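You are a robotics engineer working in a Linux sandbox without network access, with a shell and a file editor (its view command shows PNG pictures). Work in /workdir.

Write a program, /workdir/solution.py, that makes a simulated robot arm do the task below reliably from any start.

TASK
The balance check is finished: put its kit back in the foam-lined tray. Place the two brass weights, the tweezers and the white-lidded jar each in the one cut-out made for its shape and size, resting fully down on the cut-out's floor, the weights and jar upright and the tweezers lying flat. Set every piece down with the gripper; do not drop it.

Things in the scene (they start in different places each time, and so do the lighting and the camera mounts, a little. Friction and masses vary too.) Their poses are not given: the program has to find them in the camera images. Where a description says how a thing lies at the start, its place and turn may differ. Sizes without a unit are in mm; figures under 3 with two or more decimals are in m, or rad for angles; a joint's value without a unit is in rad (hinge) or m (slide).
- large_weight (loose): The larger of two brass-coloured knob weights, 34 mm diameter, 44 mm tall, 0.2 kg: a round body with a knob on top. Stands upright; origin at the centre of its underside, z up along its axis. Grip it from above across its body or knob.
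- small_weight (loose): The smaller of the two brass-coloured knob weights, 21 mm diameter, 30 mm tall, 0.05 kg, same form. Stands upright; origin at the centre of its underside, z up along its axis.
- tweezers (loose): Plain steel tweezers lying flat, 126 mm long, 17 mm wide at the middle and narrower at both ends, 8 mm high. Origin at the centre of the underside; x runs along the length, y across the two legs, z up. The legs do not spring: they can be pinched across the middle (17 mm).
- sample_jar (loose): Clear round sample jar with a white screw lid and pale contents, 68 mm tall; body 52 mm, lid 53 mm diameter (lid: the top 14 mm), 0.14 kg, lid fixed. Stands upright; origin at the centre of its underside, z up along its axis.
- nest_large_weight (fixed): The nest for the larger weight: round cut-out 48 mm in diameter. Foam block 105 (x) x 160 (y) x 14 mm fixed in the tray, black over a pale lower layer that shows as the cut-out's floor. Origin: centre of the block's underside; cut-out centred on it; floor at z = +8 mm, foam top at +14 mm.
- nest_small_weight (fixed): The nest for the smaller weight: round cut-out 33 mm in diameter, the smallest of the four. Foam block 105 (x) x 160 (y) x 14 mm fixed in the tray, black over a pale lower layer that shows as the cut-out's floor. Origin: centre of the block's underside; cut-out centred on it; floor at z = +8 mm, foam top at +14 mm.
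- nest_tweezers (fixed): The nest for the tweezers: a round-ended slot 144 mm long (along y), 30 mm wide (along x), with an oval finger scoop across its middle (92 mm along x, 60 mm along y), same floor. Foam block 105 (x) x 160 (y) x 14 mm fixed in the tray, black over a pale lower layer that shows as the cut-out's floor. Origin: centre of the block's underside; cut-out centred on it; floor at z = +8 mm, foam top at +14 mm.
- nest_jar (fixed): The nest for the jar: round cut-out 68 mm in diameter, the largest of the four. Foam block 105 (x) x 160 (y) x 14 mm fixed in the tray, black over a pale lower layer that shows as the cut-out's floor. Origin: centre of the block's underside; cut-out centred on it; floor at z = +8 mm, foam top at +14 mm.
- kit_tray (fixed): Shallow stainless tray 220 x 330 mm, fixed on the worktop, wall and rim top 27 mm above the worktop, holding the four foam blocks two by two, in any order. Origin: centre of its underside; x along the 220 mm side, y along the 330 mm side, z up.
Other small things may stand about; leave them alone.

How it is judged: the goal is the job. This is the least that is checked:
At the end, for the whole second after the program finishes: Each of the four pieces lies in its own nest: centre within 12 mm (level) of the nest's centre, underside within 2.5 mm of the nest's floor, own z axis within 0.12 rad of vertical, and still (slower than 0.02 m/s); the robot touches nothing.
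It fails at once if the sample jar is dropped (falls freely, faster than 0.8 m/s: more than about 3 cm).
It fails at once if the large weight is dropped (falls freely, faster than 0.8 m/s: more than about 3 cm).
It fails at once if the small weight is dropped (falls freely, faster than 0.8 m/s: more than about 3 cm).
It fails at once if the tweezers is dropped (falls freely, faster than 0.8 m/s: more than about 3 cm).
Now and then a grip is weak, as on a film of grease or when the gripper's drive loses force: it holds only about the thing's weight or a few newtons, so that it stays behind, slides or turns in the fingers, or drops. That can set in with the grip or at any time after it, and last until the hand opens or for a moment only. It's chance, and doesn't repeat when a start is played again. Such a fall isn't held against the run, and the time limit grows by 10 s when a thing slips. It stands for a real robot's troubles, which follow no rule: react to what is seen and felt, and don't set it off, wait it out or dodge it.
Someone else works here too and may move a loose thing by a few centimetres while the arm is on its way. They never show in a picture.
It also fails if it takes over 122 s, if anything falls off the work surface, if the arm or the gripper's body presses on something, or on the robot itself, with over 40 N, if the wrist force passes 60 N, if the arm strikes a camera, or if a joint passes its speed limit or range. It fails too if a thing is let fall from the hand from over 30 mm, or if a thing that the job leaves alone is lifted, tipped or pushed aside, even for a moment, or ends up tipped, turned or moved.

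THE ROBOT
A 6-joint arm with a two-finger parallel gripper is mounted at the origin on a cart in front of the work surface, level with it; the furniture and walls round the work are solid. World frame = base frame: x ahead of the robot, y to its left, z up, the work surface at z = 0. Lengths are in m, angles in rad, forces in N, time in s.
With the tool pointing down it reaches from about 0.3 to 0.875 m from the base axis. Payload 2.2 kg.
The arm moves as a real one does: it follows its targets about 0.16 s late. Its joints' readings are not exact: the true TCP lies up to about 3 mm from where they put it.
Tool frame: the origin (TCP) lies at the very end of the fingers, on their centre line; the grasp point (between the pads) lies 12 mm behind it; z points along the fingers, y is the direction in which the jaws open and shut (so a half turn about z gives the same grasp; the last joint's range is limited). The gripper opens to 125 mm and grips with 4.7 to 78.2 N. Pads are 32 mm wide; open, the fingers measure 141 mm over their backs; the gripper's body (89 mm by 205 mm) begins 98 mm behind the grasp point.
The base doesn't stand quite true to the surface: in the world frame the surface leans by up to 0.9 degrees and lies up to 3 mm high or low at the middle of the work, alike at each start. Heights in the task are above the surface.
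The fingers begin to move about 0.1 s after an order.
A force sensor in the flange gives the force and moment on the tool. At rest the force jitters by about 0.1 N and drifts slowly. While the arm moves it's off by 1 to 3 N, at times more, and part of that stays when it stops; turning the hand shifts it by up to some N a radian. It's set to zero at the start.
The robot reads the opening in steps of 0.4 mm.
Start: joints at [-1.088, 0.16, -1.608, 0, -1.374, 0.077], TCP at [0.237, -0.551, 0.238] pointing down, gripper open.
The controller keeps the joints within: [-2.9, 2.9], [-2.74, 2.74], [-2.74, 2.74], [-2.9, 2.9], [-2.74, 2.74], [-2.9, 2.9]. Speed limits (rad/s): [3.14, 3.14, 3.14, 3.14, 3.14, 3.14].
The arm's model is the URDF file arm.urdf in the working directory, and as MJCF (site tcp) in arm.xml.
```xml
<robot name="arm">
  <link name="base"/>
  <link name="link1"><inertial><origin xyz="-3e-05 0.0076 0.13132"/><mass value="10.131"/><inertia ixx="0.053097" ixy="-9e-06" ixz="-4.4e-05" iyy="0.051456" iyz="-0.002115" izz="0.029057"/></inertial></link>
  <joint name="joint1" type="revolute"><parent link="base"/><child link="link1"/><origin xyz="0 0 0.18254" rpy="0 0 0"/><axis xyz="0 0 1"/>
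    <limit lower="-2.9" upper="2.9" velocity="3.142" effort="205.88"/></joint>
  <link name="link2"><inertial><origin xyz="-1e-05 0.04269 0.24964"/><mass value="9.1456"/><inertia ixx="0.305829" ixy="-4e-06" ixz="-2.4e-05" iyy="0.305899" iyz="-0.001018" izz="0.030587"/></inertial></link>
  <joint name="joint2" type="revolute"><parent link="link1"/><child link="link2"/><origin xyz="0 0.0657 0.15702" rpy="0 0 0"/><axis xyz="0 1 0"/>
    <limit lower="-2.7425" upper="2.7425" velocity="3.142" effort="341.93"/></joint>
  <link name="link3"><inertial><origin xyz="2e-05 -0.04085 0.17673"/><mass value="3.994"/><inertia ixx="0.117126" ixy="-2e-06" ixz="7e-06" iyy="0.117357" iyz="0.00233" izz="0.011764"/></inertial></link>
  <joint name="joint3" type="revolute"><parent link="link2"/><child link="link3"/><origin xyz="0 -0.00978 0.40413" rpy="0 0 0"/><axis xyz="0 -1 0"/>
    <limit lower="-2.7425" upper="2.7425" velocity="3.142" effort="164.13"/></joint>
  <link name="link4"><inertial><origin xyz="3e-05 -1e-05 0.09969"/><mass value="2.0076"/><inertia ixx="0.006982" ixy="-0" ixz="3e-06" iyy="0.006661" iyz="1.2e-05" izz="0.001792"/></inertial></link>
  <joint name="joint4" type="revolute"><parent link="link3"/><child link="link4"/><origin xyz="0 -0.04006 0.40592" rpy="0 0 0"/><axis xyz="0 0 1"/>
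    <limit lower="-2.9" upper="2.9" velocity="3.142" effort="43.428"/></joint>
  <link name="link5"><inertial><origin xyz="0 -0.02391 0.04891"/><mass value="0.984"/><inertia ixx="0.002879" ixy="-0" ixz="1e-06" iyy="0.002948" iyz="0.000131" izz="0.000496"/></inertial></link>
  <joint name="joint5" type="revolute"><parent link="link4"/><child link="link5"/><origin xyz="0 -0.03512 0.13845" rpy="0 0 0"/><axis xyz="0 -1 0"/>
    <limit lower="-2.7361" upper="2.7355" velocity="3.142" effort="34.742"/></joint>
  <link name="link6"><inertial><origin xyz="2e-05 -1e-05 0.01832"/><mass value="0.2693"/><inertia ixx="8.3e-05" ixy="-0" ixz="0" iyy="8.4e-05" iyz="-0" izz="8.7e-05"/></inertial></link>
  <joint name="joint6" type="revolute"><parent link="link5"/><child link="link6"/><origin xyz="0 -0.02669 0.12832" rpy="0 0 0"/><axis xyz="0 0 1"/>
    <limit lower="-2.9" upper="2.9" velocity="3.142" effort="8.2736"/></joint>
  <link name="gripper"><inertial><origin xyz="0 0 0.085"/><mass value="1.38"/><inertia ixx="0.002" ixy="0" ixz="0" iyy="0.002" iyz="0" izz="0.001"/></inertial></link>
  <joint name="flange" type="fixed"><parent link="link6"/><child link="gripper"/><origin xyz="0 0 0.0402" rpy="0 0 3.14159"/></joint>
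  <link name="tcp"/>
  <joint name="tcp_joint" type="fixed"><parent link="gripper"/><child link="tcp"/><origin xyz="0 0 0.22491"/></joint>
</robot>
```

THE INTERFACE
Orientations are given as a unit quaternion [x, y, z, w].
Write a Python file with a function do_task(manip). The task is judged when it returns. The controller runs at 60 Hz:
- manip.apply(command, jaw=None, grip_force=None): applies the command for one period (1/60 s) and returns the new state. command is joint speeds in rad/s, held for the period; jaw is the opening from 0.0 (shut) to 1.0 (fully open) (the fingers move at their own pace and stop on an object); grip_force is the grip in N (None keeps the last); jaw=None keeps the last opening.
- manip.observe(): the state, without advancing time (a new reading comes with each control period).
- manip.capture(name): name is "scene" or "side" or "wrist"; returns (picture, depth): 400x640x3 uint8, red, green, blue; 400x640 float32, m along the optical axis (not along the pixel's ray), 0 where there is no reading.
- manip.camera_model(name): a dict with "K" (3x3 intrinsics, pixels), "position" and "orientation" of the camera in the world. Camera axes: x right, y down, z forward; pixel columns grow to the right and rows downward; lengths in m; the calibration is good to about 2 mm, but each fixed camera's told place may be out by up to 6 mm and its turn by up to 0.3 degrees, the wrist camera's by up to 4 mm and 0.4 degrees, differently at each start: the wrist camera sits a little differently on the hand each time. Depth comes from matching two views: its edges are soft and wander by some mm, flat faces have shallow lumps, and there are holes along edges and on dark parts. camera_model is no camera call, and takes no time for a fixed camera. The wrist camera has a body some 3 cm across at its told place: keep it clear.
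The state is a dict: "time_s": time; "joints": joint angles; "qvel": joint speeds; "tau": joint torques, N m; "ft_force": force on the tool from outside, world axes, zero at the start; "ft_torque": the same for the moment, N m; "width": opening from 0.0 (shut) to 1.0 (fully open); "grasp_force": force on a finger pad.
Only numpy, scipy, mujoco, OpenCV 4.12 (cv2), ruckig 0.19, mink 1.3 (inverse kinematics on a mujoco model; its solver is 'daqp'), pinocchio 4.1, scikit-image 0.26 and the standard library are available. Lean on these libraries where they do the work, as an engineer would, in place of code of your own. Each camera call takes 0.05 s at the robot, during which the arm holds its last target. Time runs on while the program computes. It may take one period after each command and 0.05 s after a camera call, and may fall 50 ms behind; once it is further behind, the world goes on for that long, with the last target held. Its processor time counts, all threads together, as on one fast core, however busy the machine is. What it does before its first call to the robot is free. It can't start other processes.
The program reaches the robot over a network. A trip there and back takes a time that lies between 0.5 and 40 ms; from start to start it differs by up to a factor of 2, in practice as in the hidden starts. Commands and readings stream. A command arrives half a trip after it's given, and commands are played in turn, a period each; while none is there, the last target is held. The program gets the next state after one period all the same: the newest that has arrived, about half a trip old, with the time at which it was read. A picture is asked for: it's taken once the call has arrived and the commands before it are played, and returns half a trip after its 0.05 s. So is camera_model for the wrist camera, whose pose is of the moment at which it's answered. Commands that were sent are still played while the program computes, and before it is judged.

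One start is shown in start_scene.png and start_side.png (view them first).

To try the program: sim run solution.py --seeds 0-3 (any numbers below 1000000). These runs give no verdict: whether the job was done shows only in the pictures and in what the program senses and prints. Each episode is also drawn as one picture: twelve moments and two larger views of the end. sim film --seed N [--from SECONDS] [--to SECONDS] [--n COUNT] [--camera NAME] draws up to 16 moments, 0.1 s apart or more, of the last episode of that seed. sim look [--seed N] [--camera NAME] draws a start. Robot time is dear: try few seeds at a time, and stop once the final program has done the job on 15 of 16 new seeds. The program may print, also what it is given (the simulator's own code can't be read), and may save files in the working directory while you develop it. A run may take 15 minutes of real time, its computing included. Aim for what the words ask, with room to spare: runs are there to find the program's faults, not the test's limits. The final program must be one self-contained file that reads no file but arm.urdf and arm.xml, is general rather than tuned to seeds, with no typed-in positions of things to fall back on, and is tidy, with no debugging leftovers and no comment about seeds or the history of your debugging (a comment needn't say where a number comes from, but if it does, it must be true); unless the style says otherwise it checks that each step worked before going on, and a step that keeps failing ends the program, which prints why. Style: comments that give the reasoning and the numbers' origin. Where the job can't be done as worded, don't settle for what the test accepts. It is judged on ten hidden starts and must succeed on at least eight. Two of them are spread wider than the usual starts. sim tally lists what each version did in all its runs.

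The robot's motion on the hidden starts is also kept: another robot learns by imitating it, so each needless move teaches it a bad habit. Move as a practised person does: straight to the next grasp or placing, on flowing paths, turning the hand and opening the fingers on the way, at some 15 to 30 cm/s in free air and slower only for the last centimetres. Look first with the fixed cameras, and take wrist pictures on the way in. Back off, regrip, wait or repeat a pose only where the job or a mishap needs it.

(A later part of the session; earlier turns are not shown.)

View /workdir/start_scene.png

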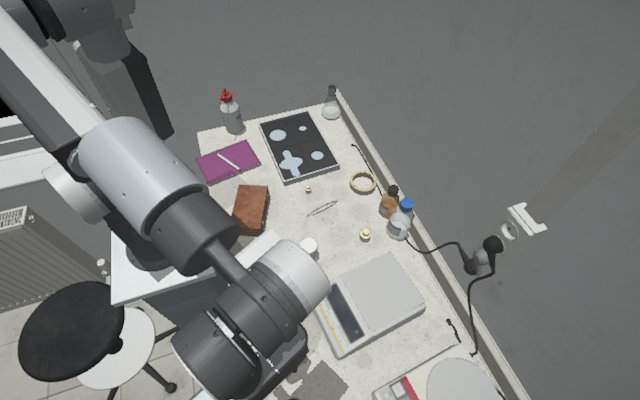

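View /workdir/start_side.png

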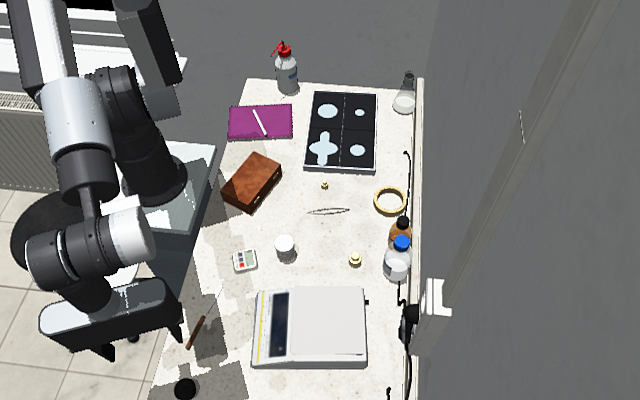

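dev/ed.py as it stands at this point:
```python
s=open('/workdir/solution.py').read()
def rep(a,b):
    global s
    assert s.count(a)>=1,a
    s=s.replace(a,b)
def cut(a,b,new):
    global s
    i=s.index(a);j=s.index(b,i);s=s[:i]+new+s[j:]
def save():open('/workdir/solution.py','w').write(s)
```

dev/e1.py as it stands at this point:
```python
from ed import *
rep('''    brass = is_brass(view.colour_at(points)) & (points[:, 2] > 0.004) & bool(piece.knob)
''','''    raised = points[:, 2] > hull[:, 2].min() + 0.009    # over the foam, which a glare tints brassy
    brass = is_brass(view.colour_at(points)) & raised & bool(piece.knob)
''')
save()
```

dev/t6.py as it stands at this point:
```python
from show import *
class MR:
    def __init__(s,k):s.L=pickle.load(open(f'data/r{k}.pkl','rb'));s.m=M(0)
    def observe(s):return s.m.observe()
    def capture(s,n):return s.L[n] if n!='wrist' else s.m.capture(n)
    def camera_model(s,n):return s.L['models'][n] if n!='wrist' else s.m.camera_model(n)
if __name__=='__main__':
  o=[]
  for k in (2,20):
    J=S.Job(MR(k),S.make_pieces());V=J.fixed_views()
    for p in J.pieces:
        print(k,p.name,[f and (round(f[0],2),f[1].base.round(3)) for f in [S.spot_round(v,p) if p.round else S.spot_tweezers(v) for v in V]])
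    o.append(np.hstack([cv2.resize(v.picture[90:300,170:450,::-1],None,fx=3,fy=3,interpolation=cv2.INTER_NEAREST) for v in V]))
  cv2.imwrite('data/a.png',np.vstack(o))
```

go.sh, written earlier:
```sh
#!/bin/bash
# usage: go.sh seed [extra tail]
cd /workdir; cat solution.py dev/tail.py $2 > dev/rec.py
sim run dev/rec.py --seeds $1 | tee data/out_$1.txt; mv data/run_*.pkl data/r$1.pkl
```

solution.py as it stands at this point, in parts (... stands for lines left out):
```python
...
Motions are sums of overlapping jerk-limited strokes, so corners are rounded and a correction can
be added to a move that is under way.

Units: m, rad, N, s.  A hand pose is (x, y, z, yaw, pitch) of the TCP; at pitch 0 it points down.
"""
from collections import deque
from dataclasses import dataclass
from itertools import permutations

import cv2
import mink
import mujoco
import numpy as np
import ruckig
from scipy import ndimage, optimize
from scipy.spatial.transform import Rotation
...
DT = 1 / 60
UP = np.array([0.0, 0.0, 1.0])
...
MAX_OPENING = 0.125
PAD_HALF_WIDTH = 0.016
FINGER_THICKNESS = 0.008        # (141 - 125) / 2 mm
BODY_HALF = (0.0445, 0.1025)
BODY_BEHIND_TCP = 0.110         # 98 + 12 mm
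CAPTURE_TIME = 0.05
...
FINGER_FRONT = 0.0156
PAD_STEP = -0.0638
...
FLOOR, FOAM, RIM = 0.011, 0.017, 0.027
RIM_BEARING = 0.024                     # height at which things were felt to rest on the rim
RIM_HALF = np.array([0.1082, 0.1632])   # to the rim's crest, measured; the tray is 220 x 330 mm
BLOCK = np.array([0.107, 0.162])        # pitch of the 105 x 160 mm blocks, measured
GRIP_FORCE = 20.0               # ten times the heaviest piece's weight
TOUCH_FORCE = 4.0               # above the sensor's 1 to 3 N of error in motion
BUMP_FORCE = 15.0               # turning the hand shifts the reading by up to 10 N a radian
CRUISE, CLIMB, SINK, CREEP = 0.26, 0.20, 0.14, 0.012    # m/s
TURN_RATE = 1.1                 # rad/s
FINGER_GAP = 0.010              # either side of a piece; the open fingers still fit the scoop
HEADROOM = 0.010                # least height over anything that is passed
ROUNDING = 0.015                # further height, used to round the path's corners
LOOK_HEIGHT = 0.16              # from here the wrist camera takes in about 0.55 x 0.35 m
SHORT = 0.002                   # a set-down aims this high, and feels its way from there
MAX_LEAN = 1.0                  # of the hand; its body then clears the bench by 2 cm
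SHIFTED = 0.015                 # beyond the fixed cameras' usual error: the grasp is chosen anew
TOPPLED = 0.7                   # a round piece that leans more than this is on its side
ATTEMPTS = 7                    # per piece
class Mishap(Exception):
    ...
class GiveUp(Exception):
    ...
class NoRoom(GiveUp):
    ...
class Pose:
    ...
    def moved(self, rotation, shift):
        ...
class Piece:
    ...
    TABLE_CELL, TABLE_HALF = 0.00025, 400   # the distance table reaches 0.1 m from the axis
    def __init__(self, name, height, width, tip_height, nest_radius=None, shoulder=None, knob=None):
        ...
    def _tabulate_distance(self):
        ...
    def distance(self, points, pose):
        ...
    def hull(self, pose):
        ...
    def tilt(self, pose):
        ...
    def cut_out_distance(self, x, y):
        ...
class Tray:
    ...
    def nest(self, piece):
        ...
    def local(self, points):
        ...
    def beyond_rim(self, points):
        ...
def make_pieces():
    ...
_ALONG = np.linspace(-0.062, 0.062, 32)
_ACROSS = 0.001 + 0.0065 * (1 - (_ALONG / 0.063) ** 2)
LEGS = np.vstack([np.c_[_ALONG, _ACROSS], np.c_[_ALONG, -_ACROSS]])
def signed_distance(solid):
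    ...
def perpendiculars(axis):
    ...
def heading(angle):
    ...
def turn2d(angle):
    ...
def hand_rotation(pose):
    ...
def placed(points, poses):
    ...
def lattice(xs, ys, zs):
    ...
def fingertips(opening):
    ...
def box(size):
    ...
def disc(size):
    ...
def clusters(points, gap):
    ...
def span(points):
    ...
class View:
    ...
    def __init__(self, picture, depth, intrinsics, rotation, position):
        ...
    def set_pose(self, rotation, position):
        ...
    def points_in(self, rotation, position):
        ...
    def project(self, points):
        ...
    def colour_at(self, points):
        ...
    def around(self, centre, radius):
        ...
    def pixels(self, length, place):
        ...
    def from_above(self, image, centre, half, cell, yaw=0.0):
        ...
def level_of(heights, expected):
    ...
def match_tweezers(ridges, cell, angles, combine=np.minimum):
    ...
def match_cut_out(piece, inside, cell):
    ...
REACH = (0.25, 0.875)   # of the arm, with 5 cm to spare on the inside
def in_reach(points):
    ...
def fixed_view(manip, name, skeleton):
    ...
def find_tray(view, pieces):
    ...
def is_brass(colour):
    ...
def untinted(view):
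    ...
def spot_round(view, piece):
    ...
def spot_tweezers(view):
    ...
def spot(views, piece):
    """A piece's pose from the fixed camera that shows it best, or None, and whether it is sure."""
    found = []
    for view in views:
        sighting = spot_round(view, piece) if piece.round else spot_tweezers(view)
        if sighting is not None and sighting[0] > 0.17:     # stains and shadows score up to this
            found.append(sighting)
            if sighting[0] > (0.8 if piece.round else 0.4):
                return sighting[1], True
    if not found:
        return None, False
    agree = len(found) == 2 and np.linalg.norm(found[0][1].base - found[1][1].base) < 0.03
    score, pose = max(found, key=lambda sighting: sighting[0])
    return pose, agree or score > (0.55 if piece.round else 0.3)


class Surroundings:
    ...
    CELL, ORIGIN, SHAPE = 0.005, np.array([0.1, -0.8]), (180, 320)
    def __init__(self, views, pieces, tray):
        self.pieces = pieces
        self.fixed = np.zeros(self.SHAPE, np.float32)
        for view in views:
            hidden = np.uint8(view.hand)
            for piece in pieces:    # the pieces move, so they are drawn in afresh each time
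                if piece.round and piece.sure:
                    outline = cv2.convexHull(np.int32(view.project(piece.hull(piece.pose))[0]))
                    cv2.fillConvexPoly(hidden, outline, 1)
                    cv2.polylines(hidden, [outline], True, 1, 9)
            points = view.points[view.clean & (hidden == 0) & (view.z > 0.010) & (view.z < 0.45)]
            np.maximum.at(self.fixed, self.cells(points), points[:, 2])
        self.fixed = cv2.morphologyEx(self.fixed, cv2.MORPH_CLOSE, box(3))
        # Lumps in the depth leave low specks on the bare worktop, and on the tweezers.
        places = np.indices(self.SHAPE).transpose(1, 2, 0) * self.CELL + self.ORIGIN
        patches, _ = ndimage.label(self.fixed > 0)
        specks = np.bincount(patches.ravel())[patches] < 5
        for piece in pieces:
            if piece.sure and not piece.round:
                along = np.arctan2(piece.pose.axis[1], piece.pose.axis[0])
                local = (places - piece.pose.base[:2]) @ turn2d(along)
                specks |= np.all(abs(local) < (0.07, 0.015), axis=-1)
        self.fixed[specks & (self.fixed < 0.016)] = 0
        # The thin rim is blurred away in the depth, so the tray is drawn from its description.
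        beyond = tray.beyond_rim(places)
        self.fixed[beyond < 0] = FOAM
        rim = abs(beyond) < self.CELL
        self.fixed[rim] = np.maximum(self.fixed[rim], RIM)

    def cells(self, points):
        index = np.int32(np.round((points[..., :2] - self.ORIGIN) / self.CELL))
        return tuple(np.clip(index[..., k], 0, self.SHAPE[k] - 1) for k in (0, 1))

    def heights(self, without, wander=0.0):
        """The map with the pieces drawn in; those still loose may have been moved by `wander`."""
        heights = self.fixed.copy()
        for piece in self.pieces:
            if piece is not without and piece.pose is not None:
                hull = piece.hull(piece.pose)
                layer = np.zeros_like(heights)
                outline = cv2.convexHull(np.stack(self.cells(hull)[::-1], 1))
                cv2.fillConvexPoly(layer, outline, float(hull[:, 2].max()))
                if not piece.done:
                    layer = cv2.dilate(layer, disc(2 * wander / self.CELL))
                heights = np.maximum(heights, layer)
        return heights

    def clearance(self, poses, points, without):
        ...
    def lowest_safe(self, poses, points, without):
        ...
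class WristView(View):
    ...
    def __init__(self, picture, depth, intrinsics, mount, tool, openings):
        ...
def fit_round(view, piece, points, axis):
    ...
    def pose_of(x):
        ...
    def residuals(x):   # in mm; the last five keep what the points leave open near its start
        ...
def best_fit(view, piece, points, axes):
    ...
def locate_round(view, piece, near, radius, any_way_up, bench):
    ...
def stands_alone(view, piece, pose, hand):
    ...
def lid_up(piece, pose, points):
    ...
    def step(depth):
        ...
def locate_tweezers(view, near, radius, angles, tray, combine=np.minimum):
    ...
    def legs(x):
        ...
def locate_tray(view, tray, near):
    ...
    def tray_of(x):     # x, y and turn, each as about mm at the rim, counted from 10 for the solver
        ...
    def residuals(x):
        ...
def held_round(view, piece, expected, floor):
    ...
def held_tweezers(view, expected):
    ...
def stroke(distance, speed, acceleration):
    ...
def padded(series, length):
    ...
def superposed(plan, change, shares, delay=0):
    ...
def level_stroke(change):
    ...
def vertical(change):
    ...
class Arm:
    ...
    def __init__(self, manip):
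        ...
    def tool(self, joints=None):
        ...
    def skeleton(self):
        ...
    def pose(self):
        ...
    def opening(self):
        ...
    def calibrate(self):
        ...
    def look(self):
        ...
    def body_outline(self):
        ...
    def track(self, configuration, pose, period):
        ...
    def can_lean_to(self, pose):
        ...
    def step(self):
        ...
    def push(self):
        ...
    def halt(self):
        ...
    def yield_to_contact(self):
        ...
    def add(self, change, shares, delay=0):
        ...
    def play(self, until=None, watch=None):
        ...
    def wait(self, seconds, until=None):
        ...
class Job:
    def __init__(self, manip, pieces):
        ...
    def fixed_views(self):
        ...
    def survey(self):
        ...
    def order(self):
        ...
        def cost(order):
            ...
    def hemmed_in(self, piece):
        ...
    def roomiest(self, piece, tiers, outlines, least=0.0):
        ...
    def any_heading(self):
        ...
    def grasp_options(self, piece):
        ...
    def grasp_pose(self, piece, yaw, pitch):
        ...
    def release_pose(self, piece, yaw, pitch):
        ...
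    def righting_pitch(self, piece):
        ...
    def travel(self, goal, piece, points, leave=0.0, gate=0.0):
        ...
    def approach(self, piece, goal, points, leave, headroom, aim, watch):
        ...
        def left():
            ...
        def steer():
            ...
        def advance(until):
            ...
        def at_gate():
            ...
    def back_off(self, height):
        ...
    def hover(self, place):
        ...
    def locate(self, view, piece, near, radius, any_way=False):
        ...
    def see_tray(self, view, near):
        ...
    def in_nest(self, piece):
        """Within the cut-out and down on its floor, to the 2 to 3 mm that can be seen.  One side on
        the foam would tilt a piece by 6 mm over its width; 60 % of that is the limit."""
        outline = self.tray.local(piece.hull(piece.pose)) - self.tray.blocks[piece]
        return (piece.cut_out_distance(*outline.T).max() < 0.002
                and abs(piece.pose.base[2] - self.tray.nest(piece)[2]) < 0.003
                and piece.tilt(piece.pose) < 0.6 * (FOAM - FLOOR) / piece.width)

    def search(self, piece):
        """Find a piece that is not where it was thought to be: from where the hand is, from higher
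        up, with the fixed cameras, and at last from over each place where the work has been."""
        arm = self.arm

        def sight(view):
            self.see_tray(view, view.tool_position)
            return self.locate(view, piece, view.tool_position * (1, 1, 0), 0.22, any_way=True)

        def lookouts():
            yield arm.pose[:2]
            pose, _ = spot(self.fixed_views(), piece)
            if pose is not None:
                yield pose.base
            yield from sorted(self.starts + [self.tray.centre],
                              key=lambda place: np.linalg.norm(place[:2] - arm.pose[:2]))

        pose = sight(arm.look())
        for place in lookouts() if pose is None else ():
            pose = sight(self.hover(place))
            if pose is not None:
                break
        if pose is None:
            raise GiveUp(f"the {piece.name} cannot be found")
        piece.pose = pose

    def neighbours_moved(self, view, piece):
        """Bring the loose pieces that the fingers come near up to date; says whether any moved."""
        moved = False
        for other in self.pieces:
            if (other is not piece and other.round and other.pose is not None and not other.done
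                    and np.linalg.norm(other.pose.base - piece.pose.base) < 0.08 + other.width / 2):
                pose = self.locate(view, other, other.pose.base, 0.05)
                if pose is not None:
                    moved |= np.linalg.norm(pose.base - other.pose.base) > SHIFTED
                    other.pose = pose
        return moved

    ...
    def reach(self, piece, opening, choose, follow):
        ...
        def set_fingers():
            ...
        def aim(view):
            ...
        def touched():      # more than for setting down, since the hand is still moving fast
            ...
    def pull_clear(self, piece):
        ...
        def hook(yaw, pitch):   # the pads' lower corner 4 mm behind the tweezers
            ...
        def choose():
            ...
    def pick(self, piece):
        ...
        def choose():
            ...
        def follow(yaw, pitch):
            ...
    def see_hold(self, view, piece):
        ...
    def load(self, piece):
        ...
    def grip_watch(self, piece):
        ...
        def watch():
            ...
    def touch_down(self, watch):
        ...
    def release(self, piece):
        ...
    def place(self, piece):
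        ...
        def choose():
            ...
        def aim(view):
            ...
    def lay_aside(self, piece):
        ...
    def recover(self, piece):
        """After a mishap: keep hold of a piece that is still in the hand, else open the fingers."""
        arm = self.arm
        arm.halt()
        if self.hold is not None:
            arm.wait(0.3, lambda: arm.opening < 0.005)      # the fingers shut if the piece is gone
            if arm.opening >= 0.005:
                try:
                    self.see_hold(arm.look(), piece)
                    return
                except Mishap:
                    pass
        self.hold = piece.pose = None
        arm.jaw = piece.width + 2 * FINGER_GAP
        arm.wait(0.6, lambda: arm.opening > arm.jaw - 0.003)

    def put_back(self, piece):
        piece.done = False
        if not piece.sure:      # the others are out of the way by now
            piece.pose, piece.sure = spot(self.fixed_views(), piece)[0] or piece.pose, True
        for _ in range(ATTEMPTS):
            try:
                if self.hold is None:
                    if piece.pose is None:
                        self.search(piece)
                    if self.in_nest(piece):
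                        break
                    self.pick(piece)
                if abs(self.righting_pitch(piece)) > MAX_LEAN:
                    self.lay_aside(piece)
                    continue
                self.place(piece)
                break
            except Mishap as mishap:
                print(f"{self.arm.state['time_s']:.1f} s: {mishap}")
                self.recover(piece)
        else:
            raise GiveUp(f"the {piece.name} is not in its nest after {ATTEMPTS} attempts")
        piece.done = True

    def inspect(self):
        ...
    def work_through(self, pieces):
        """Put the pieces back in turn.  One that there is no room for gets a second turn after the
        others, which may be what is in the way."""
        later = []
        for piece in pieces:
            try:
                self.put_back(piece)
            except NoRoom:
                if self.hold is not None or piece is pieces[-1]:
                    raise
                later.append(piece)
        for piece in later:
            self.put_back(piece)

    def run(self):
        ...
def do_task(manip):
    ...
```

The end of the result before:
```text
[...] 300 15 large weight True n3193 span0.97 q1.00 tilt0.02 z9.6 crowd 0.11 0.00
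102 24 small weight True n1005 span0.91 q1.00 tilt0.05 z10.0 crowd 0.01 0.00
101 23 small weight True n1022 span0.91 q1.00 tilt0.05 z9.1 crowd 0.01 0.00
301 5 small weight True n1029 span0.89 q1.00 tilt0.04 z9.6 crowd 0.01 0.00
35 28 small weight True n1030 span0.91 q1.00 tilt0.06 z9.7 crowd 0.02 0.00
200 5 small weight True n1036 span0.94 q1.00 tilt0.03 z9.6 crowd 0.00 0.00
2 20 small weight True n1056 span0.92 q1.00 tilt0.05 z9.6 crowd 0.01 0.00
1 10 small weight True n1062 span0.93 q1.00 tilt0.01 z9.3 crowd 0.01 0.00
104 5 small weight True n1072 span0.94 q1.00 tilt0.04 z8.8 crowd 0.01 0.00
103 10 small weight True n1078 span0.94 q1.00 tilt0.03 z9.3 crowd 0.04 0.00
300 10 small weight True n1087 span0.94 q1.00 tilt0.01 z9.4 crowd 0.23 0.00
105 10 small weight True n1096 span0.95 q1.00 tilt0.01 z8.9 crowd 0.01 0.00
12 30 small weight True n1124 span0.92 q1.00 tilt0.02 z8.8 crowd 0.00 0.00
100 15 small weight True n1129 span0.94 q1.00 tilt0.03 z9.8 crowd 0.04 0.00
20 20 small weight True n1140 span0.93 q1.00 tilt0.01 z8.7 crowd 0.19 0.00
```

```bash
cd /workdir; cat > dev/e1.py <<'E'
from ed import *
rep("sighting[0] > 0.17:     # stains and shadows score up to this","sighting[0] > 0.22:     # cables and shadows seldom score more")
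rep('''        self.pieces = pieces
        self.fixed = np.zeros(self.SHAPE, np.float32)
''','''        self.pieces = pieces
        self.places = places = np.indices(self.SHAPE).transpose(1, 2, 0) * self.CELL + self.ORIGIN
        self.fixed = np.zeros(self.SHAPE, np.float32)
''')
rep('''        places = np.indices(self.SHAPE).transpose(1, 2, 0) * self.CELL + self.ORIGIN
        patches''','''        patches''')
rep('''    def heights(self, without, wander=0.0):''','''    def blind_spots(self, views):
        """Places from which to look at the free worktop that no view shows, the largest first."""
        ground = np.c_[self.places.reshape(-1, 2), np.zeros(self.fixed.size)]
        seen = np.zeros(len(ground), bool)
        for view in views:
            pixels, depths = view.project(ground)
            measured = ndimage.map_coordinates(view.depth, pixels.T[::-1], order=0)
            seen |= abs(measured - depths) < 0.02
        seen = cv2.morphologyEx(np.uint8(seen.reshape(self.SHAPE)), cv2.MORPH_OPEN, box(3))
        worktop = np.zeros_like(seen)
        cv2.fillConvexPoly(worktop, cv2.convexHull(cv2.findNonZero(seen)), 1)
        hidden = (worktop > seen) & (self.heights(None) == 0) & in_reach(self.places)
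        hidden = cv2.morphologyEx(np.uint8(hidden), cv2.MORPH_OPEN, box(3)) > 0
        while hidden.sum() * self.CELL ** 2 > 0.0005:   # less would not hide the small weight
            density = cv2.GaussianBlur(np.float32(hidden), (0, 0), 0.04 / self.CELL) * hidden
            place = self.places.reshape(-1, 2)[np.argmax(density)]
            yield place
            hidden &= np.linalg.norm(self.places - place, axis=2) > 0.12    # one picture's worth

    def heights(self, without, wander=0.0):''')
cut("    def search(self, piece):","    def neighbours_moved",'''    def look_over(self, piece, views):
        """Take wrist pictures until one shows a piece."""
        for view in views:
            self.see_tray(view, view.tool_position)
            piece.pose = self.locate(view, piece, view.tool_position * (1, 1, 0), 0.22, True)
            if piece.pose is not None:
                return
        raise GiveUp(f"the {piece.name} cannot be found")

    def work_places(self):
        return sorted(self.starts + [self.tray.centre],
                      key=lambda place: np.linalg.norm(place[:2] - self.arm.pose[:2]))

    def seek(self, piece):
        """Find a piece that the first look did not show for sure.  If the fixed cameras still do
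        not show it, it most likely lies behind something."""
        views = self.fixed_views()
        piece.pose, piece.sure = spot(views, piece)[0], True
        if piece.pose is None:
            places = chain(self.bench.blind_spots(views), self.work_places())
            self.look_over(piece, map(self.hover, places))

    def search(self, piece):
        """Find a piece that is not where it was thought to be: from where the hand is, from higher
        up, with the fixed cameras, from over each place where the work has been, and at last
        where the fixed cameras cannot see."""
        def pictures():
            yield self.arm.look()
            yield self.hover(self.arm.pose[:2])
            views = self.fixed_views()
            pose, _ = spot(views, piece)
            if pose is not None:
                yield self.hover(pose.base)
            yield from map(self.hover, chain(self.work_places(), self.bench.blind_spots(views)))

        self.look_over(piece, pictures())

''')
rep('''            piece.pose, piece.sure = spot(self.fixed_views(), piece)[0] or piece.pose, True
''','''            self.seek(piece)
''')
rep("from itertools import permutations","from itertools import chain, permutations")
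rep('''others, which may be what is in the way."""''','''others, which may be what is in the way, and a close look, in case it was mistaken."""''')
rep("if self.hold is not None or piece is pieces[-1]:","if self.hold is not None:")
rep('''        for piece in later:
''','''        for piece in later:
            piece.pose = None
''')
save()
E
(cd dev; python e1.py); cat > dev/t15.py <<'E'
from t6 import *
for k in (300,200,1,5):
  J=S.Job(M(k),S.make_pieces());J.survey();t=time.process_time();V=J.fixed_views();t1=time.process_time()
  print([p.round(3) for p in J.bench.blind_spots(V)],t1-t,time.process_time()-t1)
E
python dev/t15.py; dev/go.sh 300 | tail -22
```

```text
[array([ 0.365, -0.605]), array([ 0.59, -0.3 ]), array([0.295, 0.035]), array([ 0.755, -0.165]), array([ 0.39 , -0.235]), array([0.73 , 0.425]), array([0.545, 0.395]), array([ 0.51 , -0.645]), array([ 0.675, -0.405]), array([ 0.21, -0.47]), array([ 0.24 , -0.595])] 0.36893288 0.03719148900000002
[array([ 0.37, -0.62]), array([0.285, 0.09 ]), array([ 0.575, -0.3  ]), array([ 0.755, -0.16 ]), array([ 0.515, -0.665]), array([0.605, 0.   ]), array([0.73 , 0.435]), array([ 0.215, -0.445]), array([ 0.675, -0.405]), array([ 0.245, -0.6  ]), array([ 0.255, -0.05 ]), array([0.565, 0.43 ])] 0.362110854 0.04210242799999975
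[array([ 0.475, -0.64 ]), array([ 0.59, -0.3 ]), array([0.295, 0.135]), array([ 0.76 , -0.165]), array([ 0.315, -0.645]), array([0.535, 0.   ]), array([0.735, 0.43 ]), array([ 0.45 , -0.315]), array([ 0.215, -0.465]), array([0.505, 0.4  ])] 0.35692359799999984 0.03236375300000027
[array([ 0.45 , -0.615]), array([0.31 , 0.155]), array([ 0.585, -0.3  ]), array([ 0.755, -0.165]), array([ 0.295, -0.61 ]), array([ 0.43 , -0.315]), array([0.73, 0.44]), array([0.34, 0.5 ]), array([ 0.54, -0.14]), array([0.51 , 0.435]), array([ 0.575, -0.645]), array([ 0.21, -0.47])] 0.35409774299999963 0.03781362399999999
       11.93 #8 held_round ['small weight'] [468.1  56.5  54.2] ax [-0.03 -0.04  1.  ] 12ms
          hold [-3.  -0.6  8.3] ax [ 0.02  0.04 -1.  ]
       11.93 #8 locate_tray [] [552.  217.3  -2.1] yaw -5.64 16ms
       12.32 #9 held_round ['small weight'] [486.  122.9  43.4] ax [-0.02 -0.02  1.  ] 12ms
          hold [-3.  -0.2  8.4] ax [ 0.01  0.02 -1.  ]
       12.32 #9 locate_tray [] [551.6 216.9  -2.7] yaw -5.74 24ms
       12.92 contact tcp [492.7 138.2  17.7] cmd 14.5 end 8.7 push [-1.7 -0.9  4.9]
       13.30 #10 locate_round ['small weight'] [491.8 140.6   9.3] ax [ 0.01 -0.01  1.  ] 15ms
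    13.30 PICK large weight [616.1 -82.8   0. ] ax [0. 0. 1.] nest [596.7 131.    8.3]
       14.60 #11 locate_round ['large weight'] [ 6.166e+02 -7.810e+01 -5.000e-01] ax [0.   0.01 1.  ] 28ms
       14.98 #12 locate_round ['large weight'] [617.2 -77.2  -1.4] ax [-0.01  0.02  1.  ] 24ms
       15.77 held [-0.8  0.  11.1] ax [-0.02  0.   -1.  ] w 32.7 pose [ 0.617  -0.077   0.0086 -1.1656  0.    ]
       16.97 #13 held_round ['large weight'] [604.3  46.   53.7] ax [0.01 0.01 1.  ] 12ms
          hold [-2.6  0.2 10.3] ax [-0.   -0.01 -1.  ]
       16.97 #13 locate_tray [] [551.6 217.9  -1.8] yaw -5.71 20ms
       17.34 #14 held_round ['large weight'] [597.9 111.9  43.4] ax [0.   0.01 1.  ] 12ms
          hold [-2.5  0.6 10.4] ax [-0.01 -0.01 -1.  ]
       17.34 #14 locate_tray [] [552.1 216.4  -1.5] yaw -5.87 28ms
       17.98 contact tcp [599.6 127.2  19.7] cmd 17.1 end 11.9 push [ 0.2 -0.3  4.7]
       18.34 #15 locate_round ['large weight'] [598.8 129.8   9.6] ax [0. 0. 1.] 32ms
seed 300 drawn, picture: /workdir/pics/film_77_300.png
1 run
```

```bash
cd /workdir; head -8 data/out_300.txt; tail -5 data/out_300.txt; python -c "
import pickle;L=pickle.load(open('data/r300.pkl','rb'));print(L['steps'][-1][0]['time_s'],len(L['pics']))"
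```

```text
seed 300: stopped at 20.62 s: the arm or the gripper's body pressed on something with over 40 N (arm wrist1 on wall_x0_c0) (20.62 s, 1.01 s of it while the program computed)
  peaks (forces smoothed over 0.04 s; joint_speed as a share of its limit): {'wrist_N': 10.11, 'joint_speed': 0.24}; upsets: ['sample_jar was moved 15 mm at 1.9 s']
  printed:
    0.07 PICK jar [ 406.7 -270.8    0. ] ax [0. 0. 1.] nest [507.6 299.8  11. ]
       2.14 #1 locate_round ['jar'] [ 3.921e+02 -2.731e+02 -3.000e-01] ax [-0.02 -0.01  1.  ] 29ms
       2.54 #2 locate_round ['jar'] [ 389.7 -272.1   -1.4] ax [0.   0.01 1.  ] 32ms
       3.36 held [-1.3  0.  30.9] ax [-0.  0. -1.] w 52.0 pose [ 0.3899 -0.2719  0.0286 -1.1656  0.    ]
       6.02 #3 held_round ['jar'] [488.5 209.   56.2] ax [0.   0.01 1.  ] 12ms
       17.34 #14 locate_tray [] [552.1 216.4  -1.5] yaw -5.87 28ms
       17.98 contact tcp [599.6 127.2  19.7] cmd 17.1 end 11.9 push [ 0.2 -0.3  4.7]
       18.34 #15 locate_round ['large weight'] [598.8 129.8   9.6] ax [0. 0. 1.] 32ms
seed 300 drawn, picture: /workdir/pics/film_77_300.png
1 run
20.6083 16
```

```bash
cd /workdir; cat > dev/t16.py <<'E'
from t6 import *
L=pickle.load(open('data/r300.pkl','rb'))
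for s in L['steps'][-90::10]+L['steps'][-1:]:print(round(s[0]['time_s'],2),s[1].round(3),s[0]['joints'].round(2))
J=S.Job(MR(300),S.make_pieces());J.survey();h=J.bench.heights(None).T[::-1];cv2.imwrite('data/a.png',cv2.resize(hv(h,h>0,0,.45),None,fx=3,fy=3,interpolation=0))
np.set_printoptions(linewidth=250)
for y in np.arange(.5,-.5,-.05):print('%.2f'%y,(J.bench.fixed[J.bench.cells(np.c_[np.arange(.72,.86,.01),np.full(14,y)][:14] if 0 else np.array([(x,y) for x in np.arange(.72,.86,.01)]))]*1000).astype(int))
A=J.arm;A.tool(L['steps'][-1][0]['joints']);print(A.data.xpos.round(3))
E
python dev/t16.py; cat arm.xml | head -60
```

View /workdir/data/a.png

View /workdir/pics/film_77_300.png

```text
19.12 [ 0.6    0.127  0.028 -1.166  0.   ] [ 0.28  0.4  -1.75 -0.   -0.99  1.45]
19.29 [ 0.6    0.127  0.056 -1.166  0.   ] [ 0.28  0.38 -1.75 -0.   -1.01  1.45]
19.46 [ 0.602  0.136  0.089 -1.166  0.   ] [ 0.28  0.35 -1.74 -0.   -1.06  1.45]
19.62 [ 0.608  0.161  0.122 -1.166  0.   ] [ 0.3   0.32 -1.7  -0.   -1.12  1.47]
19.79 [ 0.617  0.2    0.156 -1.166  0.   ] [ 0.33  0.31 -1.64 -0.   -1.18  1.5 ]
19.96 [ 0.627  0.242  0.189 -1.166  0.   ] [ 0.38  0.33 -1.56 -0.   -1.25  1.55]
20.12 [ 0.637  0.284  0.222 -1.166  0.   ] [ 0.44  0.36 -1.45 -0.   -1.33  1.6 ]
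20.29 [ 0.647  0.326  0.245 -1.166  0.   ] [ 0.49  0.41 -1.33 -0.   -1.4   1.65]
20.46 [ 0.657  0.366  0.25  -1.166  0.   ] [ 0.53  0.47 -1.21 -0.   -1.46  1.7 ]
20.61 [ 0.662  0.389  0.25  -1.166  0.   ] [ 0.56  0.53 -1.12 -0.   -1.49  1.73]
0.50 [0 0 0 0 0 0 0 0 0 0 0 0 0 0 0]
0.45 [  0   0   0   0   0   0  55  92 407   0   0   0   0   0   0]
0.40 [ 58  95 127 126   0   0  58 160 382   0   0   0   0   0   0]
0.35 [  0   0   0   0   0   0  58  63 409   0   0   0   0   0   0]
0.30 [  0   0   0   0   0   0  57 159 427   0   0   0   0   0   0]
0.25 [  0   0   0   0   0  10  62  66 446   0   0   0   0   0   0]
0.20 [  0   0   0   0   0   0  58  69 425   0   0   0   0   0   0]
0.15 [  0   0   0   0   0   0  63  65 440   0   0   0   0   0   0]
0.10 [  0   0   0   0   0   0  61  63 413   0   0   0   0   0   0]
0.05 [ 11  11   0   0   0   0  57  64 448   0   0   0   0   0   0]
0.00 [  0   0   0  17  22  22  60  66 449   0   0   0   0   0   0]
-0.05 [ 13  13   0   0   0   0  56  63 438   0   0   0   0   0   0]
-0.10 [  0   0   0   0   0   0  58  61 448   0   0   0   0   0   0]
-0.15 [ 81 122 129 124  96  64  64  66 449   0   0   0   0   0   0]
-0.20 [122   0 157 157   0   0   0  70 437   0   0   0   0   0   0]
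-0.25 [ 51 104 109 105  95  59  64  67 449   0   0   0   0   0   0]
-0.30 [  0   0   0  24  22  59  63  67 449   0   0   0   0   0   0]
-0.35 [  0   0   0   0   0   0  65  65 445   0   0   0   0   0   0]
-0.40 [  0   0   0   0   0   0  60  63 449   0   0   0   0   0   0]
-0.45 [  0   0 263 263 446 448 448 449 133   0   0   0   0   0   0]
[[ 0.     0.     0.   ]
 [ 0.     0.     0.183]
 [-0.035  0.056  0.34 ]
 [ 0.144  0.157  0.688]
 [ 0.507  0.34   0.655]
 [ 0.642  0.384  0.644]
 [ 0.657  0.361  0.516]
 [ 0.657  0.361  0.476]]
<mujoco model="arm">
  <compiler angle="radian" eulerseq="XYZ"/>
  <worldbody>
    <body name="link1" pos="0 0 0.18254" euler="0 0 0">
      <joint name="joint1" axis="0 0 1" range="-2.9 2.9" armature="5.01"/>
      <inertial pos="-3e-05 0.0076 0.13132" mass="10.131" fullinertia="0.053097 0.051456 0.029057 -9e-06 -4.4e-05 -0.002115"/>
      <body name="link2" pos="0 0.0657 0.15702" euler="0 0 0">
        <joint name="joint2" axis="0 1 0" range="-2.7425 2.7425" armature="8.65"/>
        <inertial pos="-1e-05 0.04269 0.24964" mass="9.1456" fullinertia="0.305829 0.305899 0.030587 -4e-06 -2.4e-05 -0.001018"/>
        <body name="link3" pos="0 -0.00978 0.40413" euler="0 0 0">
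          <joint name="joint3" axis="0 -1 0" range="-2.7425 2.7425" armature="2.92"/>
          <inertial pos="2e-05 -0.04085 0.17673" mass="3.994" fullinertia="0.117126 0.117357 0.011764 -2e-06 7e-06 0.00233"/>
          <body name="link4" pos="0 -0.04006 0.40592" euler="0 0 0">
            <joint name="joint4" axis="0 0 1" range="-2.9 2.9" armature="0.319"/>
            <inertial pos="3e-05 -1e-05 0.09969" mass="2.0076" fullinertia="0.006982 0.006661 0.001792 -0 3e-06 1.2e-05"/>
            <body name="link5" pos="0 -0.03512 0.13845" euler="0 0 0">
              <joint name="joint5" axis="0 -1 0" range="-2.7361 2.7355" armature="0.213"/>
              <inertial pos="0 -0.02391 0.04891" mass="0.984" fullinertia="0.002879 0.002948 0.000496 -0 1e-06 0.000131"/>
              <body name="link6" pos="0 -0.02669 0.12832" euler="0 0 0">
                <joint name="joint6" axis="0 0 1" range="-2.9 2.9" armature="0.0207"/>
                <inertial pos="2e-05 -1e-05 0.01832" mass="0.2693" fullinertia="8.3e-05 8.4e-05 8.7e-05 -0 0 -0"/>
                <body name="gripper" pos="0 0 0.0402" euler="0 0 3.14159">
                  <inertial pos="0 0 0.085" mass="1.38" diaginertia="0.002 0.002 0.001"/>
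                  <site name="tcp" pos="0 0 0.22491"/>
                </body>
              </body>
            </body>
          </body>
        </body>
      </body>
    </body>
  </worldbody>
</mujoco>
```

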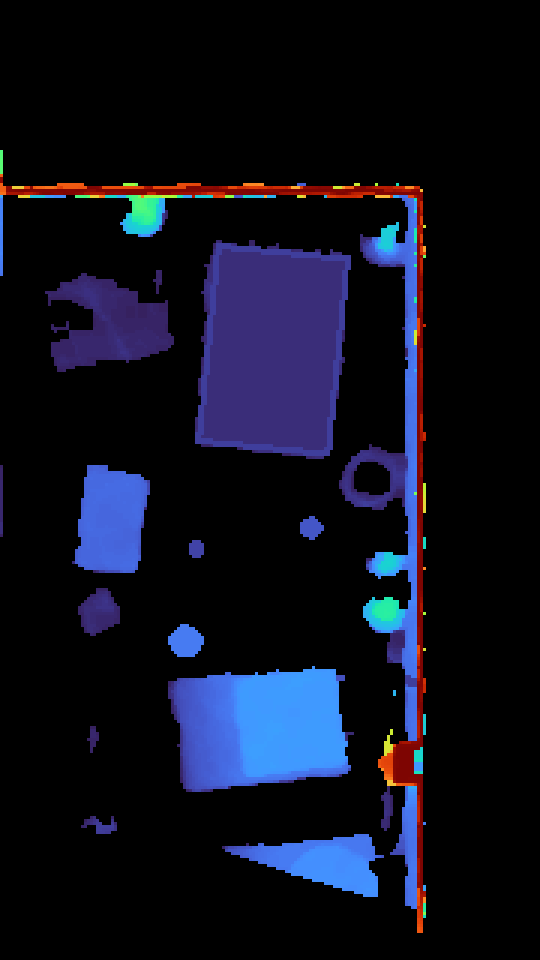

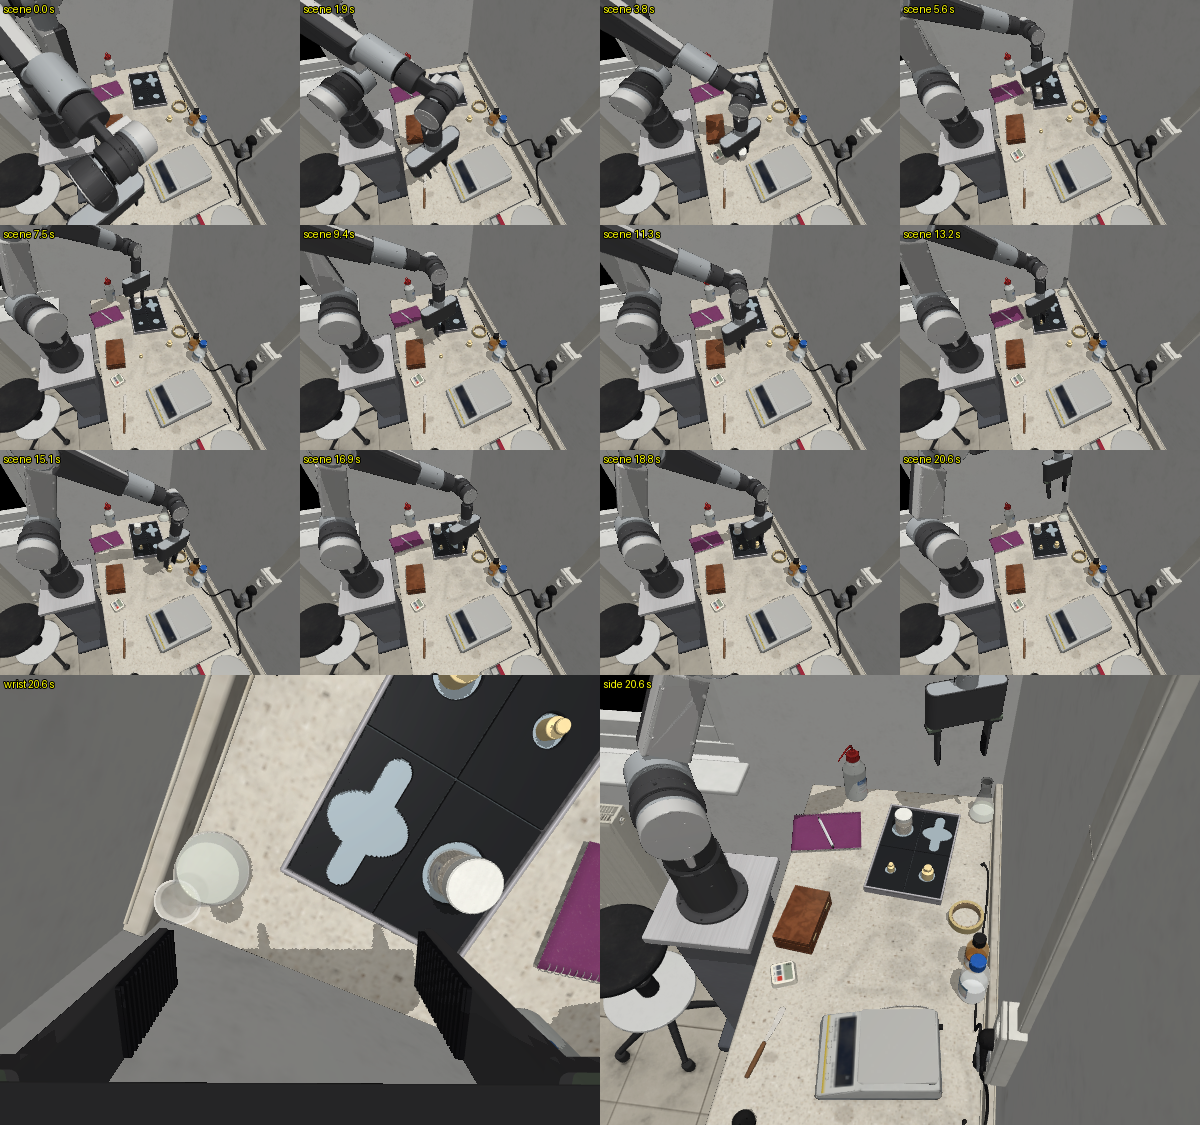

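```bash
cd /workdir; cat > dev/t17.py <<'E'
from t6 import *
import glob,re
srcs=[(k,M(k)) for k in range(36)]+[(int(re.findall(r'\d+',f)[0]),MR(int(re.findall(r'\d+',f)[0]))) for f in sorted(glob.glob('data/r[0-9]*.pkl'))]
for k,m in srcs:
    J=S.Job(m,S.make_pieces());J.survey();V=J.fixed_views();o=f'{k} '
    for v in V:
      for lo,hi in((.1,.25),(.25,.45),(.45,.7)):
        p=v.points[v.clean&~v.hand&(v.z>lo)&(v.z<hi)];q=p[(p[:,1]>.42)&(p[:,0]>.5)&(p[:,0]<.7)]
        o+=' %4.0f'%(1000*np.median(q[:,1])) if len(q) else '   --'
      o+=' |'
    p=V[0].points[V[0].clean&(V[0].z>.2)&(V[0].z<.45)];q=p[(p[:,0]>.75)&(abs(p[:,1])<.3)];o+=' back %.0f'%(1000*np.median(q[:,0]))
    n=max((J.tray.nest(p) for p in J.pieces),key=lambda a:a[1]);print(o,'nest',(n[:2]*1000).round(),'maxx %.0f'%(1000*max(p.pose.base[0] for p in J.pieces if p.sure)))
E
python dev/t17.py
```

```text
0   487  488   -- |  481  481  482 | back 798 nest [493. 307.] maxx 649
1   477  478   -- |  485  485  488 | back 803 nest [623. 318.] maxx 619
2   494  493   -- |  489  489  490 | back 807 nest [502. 334.] maxx 673
3   482  484   -- |  478  479  479 | back 804 nest [605. 335.] maxx 582
4   479  479   -- |  481  482  483 | back 797 nest [492. 307.] maxx 603
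5   483  485   -- |  485  486  487 | back 795 nest [484. 338.] maxx 635
6   479  480   -- |  477  479  478 | back 803 nest [513. 342.] maxx 616
7   481  482   -- |  483  483  485 | back 793 nest [479. 234.] maxx 575
8   472  474   -- |  477  478  478 | back 796 nest [606. 310.] maxx 586
9   482  481   -- |  485  485  485 | back 791 nest [611. 320.] maxx 611
10   489  489   -- |  482  483  485 | back 794 nest [494. 338.] maxx 562
11   483  482   -- |  474  474  473 | back 802 nest [492. 315.] maxx 630
12   479  479   -- |  478  479  478 | back 792 nest [486. 332.] maxx 591
13   478  481   -- |  487  487  490 | back 791 nest [512. 329.] maxx 610
14   475  477   -- |  485  484  485 | back 802 nest [601. 313.] maxx 631
15   478  479   -- |  479  480  483 | back 794 nest [499. 341.] maxx 557
16   473  475   -- |  487  487  487 | back nan nest [489. 264.] maxx 643
17   476  478   -- |  485  487  488 | back 796 nest [493. 358.] maxx 627
18   486  488   -- |  482  483  484 | back 799 nest [502. 289.] maxx 622
19   479  479   -- |  484  484  485 | back 802 nest [505. 333.] maxx 608
20   472  474   -- |  479  479  480 | back nan nest [612. 354.] maxx 596
21   480  480   -- |  483  484  484 | back 792 nest [499. 325.] maxx 608
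22   481  482   -- |  484  485  486 | back 796 nest [577. 327.] maxx 652
23   481  480   -- |  479  479  480 | back 796 nest [502. 305.] maxx 592
24   469  469   -- |  479  480  481 | back 796 nest [612. 313.] maxx 637
25   481  480   -- |  476  477  477 | back 799 nest [483. 311.] maxx 522
26   481  484   -- |  490  491  490 | back 795 nest [576. 352.] maxx 521
27   481  482   -- |  487  488  489 | back 798 nest [505. 352.] maxx 630
28   483  485   -- |  488  488  488 | back 797 nest [518. 300.] maxx 650
29   482  482   -- |  475  476  476 | back 796 nest [485. 227.] maxx 559
30   483  484   -- |  481  481  482 | back 801 nest [605. 345.] maxx 556
31   477  476   -- |  483  483  484 | back 792 nest [481. 327.] maxx 553
32   482  481   -- |  482  482  482 | back 797 nest [497. 333.] maxx 631
33   485  484   -- |  481  482  483 | back nan nest [486. 334.] maxx 562
34   480  480   -- |  476  478  478 | back 797 nest [624. 336.] maxx 556
35   484  484   -- |  467  466   -- | back 799 nest [620. 313.] maxx 660
1   477  477   -- |  485  485  486 | back 800 nest [624. 317.] maxx 620
100   476  475   -- |  484  483  484 | back 797 nest [516. 305.] maxx 604
101   471  472   -- |  481  483  484 | back nan nest [603. 351.] maxx 621
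102   465  467   -- |  482  483  482 | back nan nest [491. 253.] maxx 640
103   486  486   -- |  474  473  474 | back 790 nest [589. 346.] maxx 633
104   485  485   -- |  476  476  477 | back 795 nest [501. 294.] maxx 613
105   476  477   -- |  479  481  482 | back nan nest [592. 360.] maxx 616
12   480  479   -- |  478  479  479 | back 790 nest [486. 332.] maxx 588
2   494  493   -- |  488  489  489 | back nan nest [502. 333.] maxx 675
20   472  473   -- |  478  479  480 | back 804 nest [612. 355.] maxx 596
200   487  491   -- |  482  483  483 | back 801 nest [501. 341.] maxx 656
300   480  480   -- |  479  478  478 | back 800 nest [508. 300.] maxx 616
301   485  485   -- |  480  480  479 | back nan nest [567. 361.] maxx 666
35   483  483   -- |  466  466   -- | back 796 nest [621. 313.] maxx 660
numpy/_core/fromnumeric.py:3860: RuntimeWarning: Mean of empty slice.
  return _methods._mean(a, axis=axis, dtype=dtype,
numpy/_core/_methods.py:144: RuntimeWarning: invalid value encountered in divide
  ret = ret.dtype.type(ret / rcount)
```

```bash
cd /workdir; cat > dev/t18.py <<'E'
from t6 import *
import glob,re
np.set_printoptions(linewidth=200,suppress=True)
J=S.Job(M(0),S.make_pieces());A=J.arm
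L=pickle.load(open('data/r300.pkl','rb'))
for s in L['steps'][-10:]:
    print(round(s[0]['time_s'],3),A.tool(s[0]['joints'])[1].round(3),A.data.xpos[5].round(3),s[0]['tau'].round(1),s[0]['qvel'].round(2))
for f in sorted(glob.glob('data/r[0-9]*.pkl')):
    L=pickle.load(open(f,'rb'));o=[]
    for s in L['steps']:
        t=A.tool(s[0]['joints'])[1];o.append(np.r_[A.data.xpos[5],t,s[0]['joints'][0],s[0]['time_s']])
    o=np.array(o);print(f,o[o[:,1].argmax()].round(3))
# shape of the wrist
P=[]
for k in range(12):
    J=S.Job(M(k),S.make_pieces());A=J.arm;A.tool();R,p=A.data.xmat[4].reshape(3,3).copy(),A.data.xpos[5].copy()
    for v in J.fixed_views():
        q=(v.points[v.clean]-p)@R;P.append(q[np.linalg.norm(q,axis=1)<.22])
P=np.vstack(P);im=np.zeros((500,1500,3),np.uint8)
for j,(a,b) in enumerate(((2,1),(0,1),(2,0))):
    for g in range(-200,201,50):cv2.line(im,(j*500+250+g,0),(j*500+250+g,499),(0,80,0) if g else (0,0,255));cv2.line(im,(j*500,250+g),(j*500+499,250+g),(0,80,0) if g else (0,0,255))
    im[(250-P[:,b]*1000).astype(int),(j*500+250+P[:,a]*1000).astype(int)]=255
cv2.imwrite('data/a.png',im)
E
python dev/t18.py
```

View /workdir/data/a.png

```text
20.458 [0.651 0.327 0.248] [0.635 0.35  0.641] [  3.5 -44.8  31.2  -1.1  -0.6   0.1] [ 0.26  0.42  0.69  0.   -0.27  0.25]
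20.475 [0.652 0.331 0.249] [0.636 0.354 0.642] [  3.3 -46.2  31.   -1.1  -0.6   0.2] [ 0.25  0.42  0.67  0.   -0.25  0.25]
20.492 [0.653 0.335 0.249] [0.637 0.358 0.643] [  2.9 -47.9  30.9  -1.   -0.7   0.1] [ 0.25  0.42  0.66  0.   -0.24  0.24]
20.508 [0.654 0.339 0.25 ] [0.638 0.362 0.644] [  2.6 -49.6  30.8  -1.1  -0.7   0.1] [ 0.24  0.43  0.64  0.   -0.22  0.24]
20.525 [0.654 0.343 0.251] [0.638 0.366 0.644] [  2.2 -51.5  30.8  -1.1  -0.7   0.1] [ 0.24  0.42  0.62  0.   -0.21  0.23]
20.542 [0.655 0.347 0.251] [0.639 0.37  0.644] [  1.9 -53.3  30.9  -1.1  -0.7   0.1] [ 0.23  0.42  0.6   0.   -0.2   0.22]
20.558 [0.656 0.351 0.251] [0.64  0.373 0.644] [  1.5 -55.1  31.   -1.1  -0.7   0.1] [ 0.22  0.42  0.58  0.   -0.19  0.21]
20.575 [0.657 0.354 0.251] [0.641 0.377 0.645] [  1.3 -56.8  31.1  -1.1  -0.8   0.1] [ 0.21  0.41  0.56  0.   -0.18  0.2 ]
20.592 [0.658 0.358 0.251] [0.642 0.38  0.645] [  1.  -58.4  31.3  -1.1  -0.8   0.2] [ 0.2   0.4   0.54  0.   -0.17  0.2 ]
20.608 [0.658 0.361 0.251] [0.642 0.384 0.644] [  0.8 -59.9  31.5  -1.1  -0.8   0.1] [ 0.2   0.38  0.52  0.   -0.16  0.19]
data/r1.pkl [ 0.608  0.346  0.404  0.622  0.322  0.011  0.545 24.592]
data/r100.pkl [0.505 0.334 0.41  0.522 0.312 0.017 0.616 7.217]
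data/r101.pkl [0.588 0.384 0.405 0.604 0.361 0.012 0.605 7.558]
data/r102.pkl [ 0.477  0.292  0.42   0.494  0.27   0.026  0.583 16.825]
data/r103.pkl [0.585 0.364 0.432 0.6   0.341 0.038 0.585 7.983]
data/r104.pkl [0.495 0.312 0.412 0.51  0.289 0.018 0.596 7.375]
data/r105.pkl [ 0.583  0.383  0.413  0.599  0.361  0.02   0.609 26.417]
data/r12.pkl [ 0.633  0.354  0.39   0.494  0.335  0.022  0.536 46.075]
data/r2.pkl [0.483 0.344 0.446 0.5   0.323 0.053 0.653 7.575]
data/r20.pkl [ 0.596  0.385  0.412  0.611  0.362  0.018  0.601 13.55 ]
data/r200.pkl [ 0.484  0.356  0.405  0.5    0.334  0.012  0.667 30.142]
data/r300.pkl [ 0.642  0.384  0.644  0.658  0.361  0.251  0.564 20.608]
data/r301.pkl [ 0.553  0.383  0.645  0.57   0.361  0.251  0.634 28.625]
data/r35.pkl [0.612 0.336 0.415 0.627 0.312 0.021 0.529 7.533]
```

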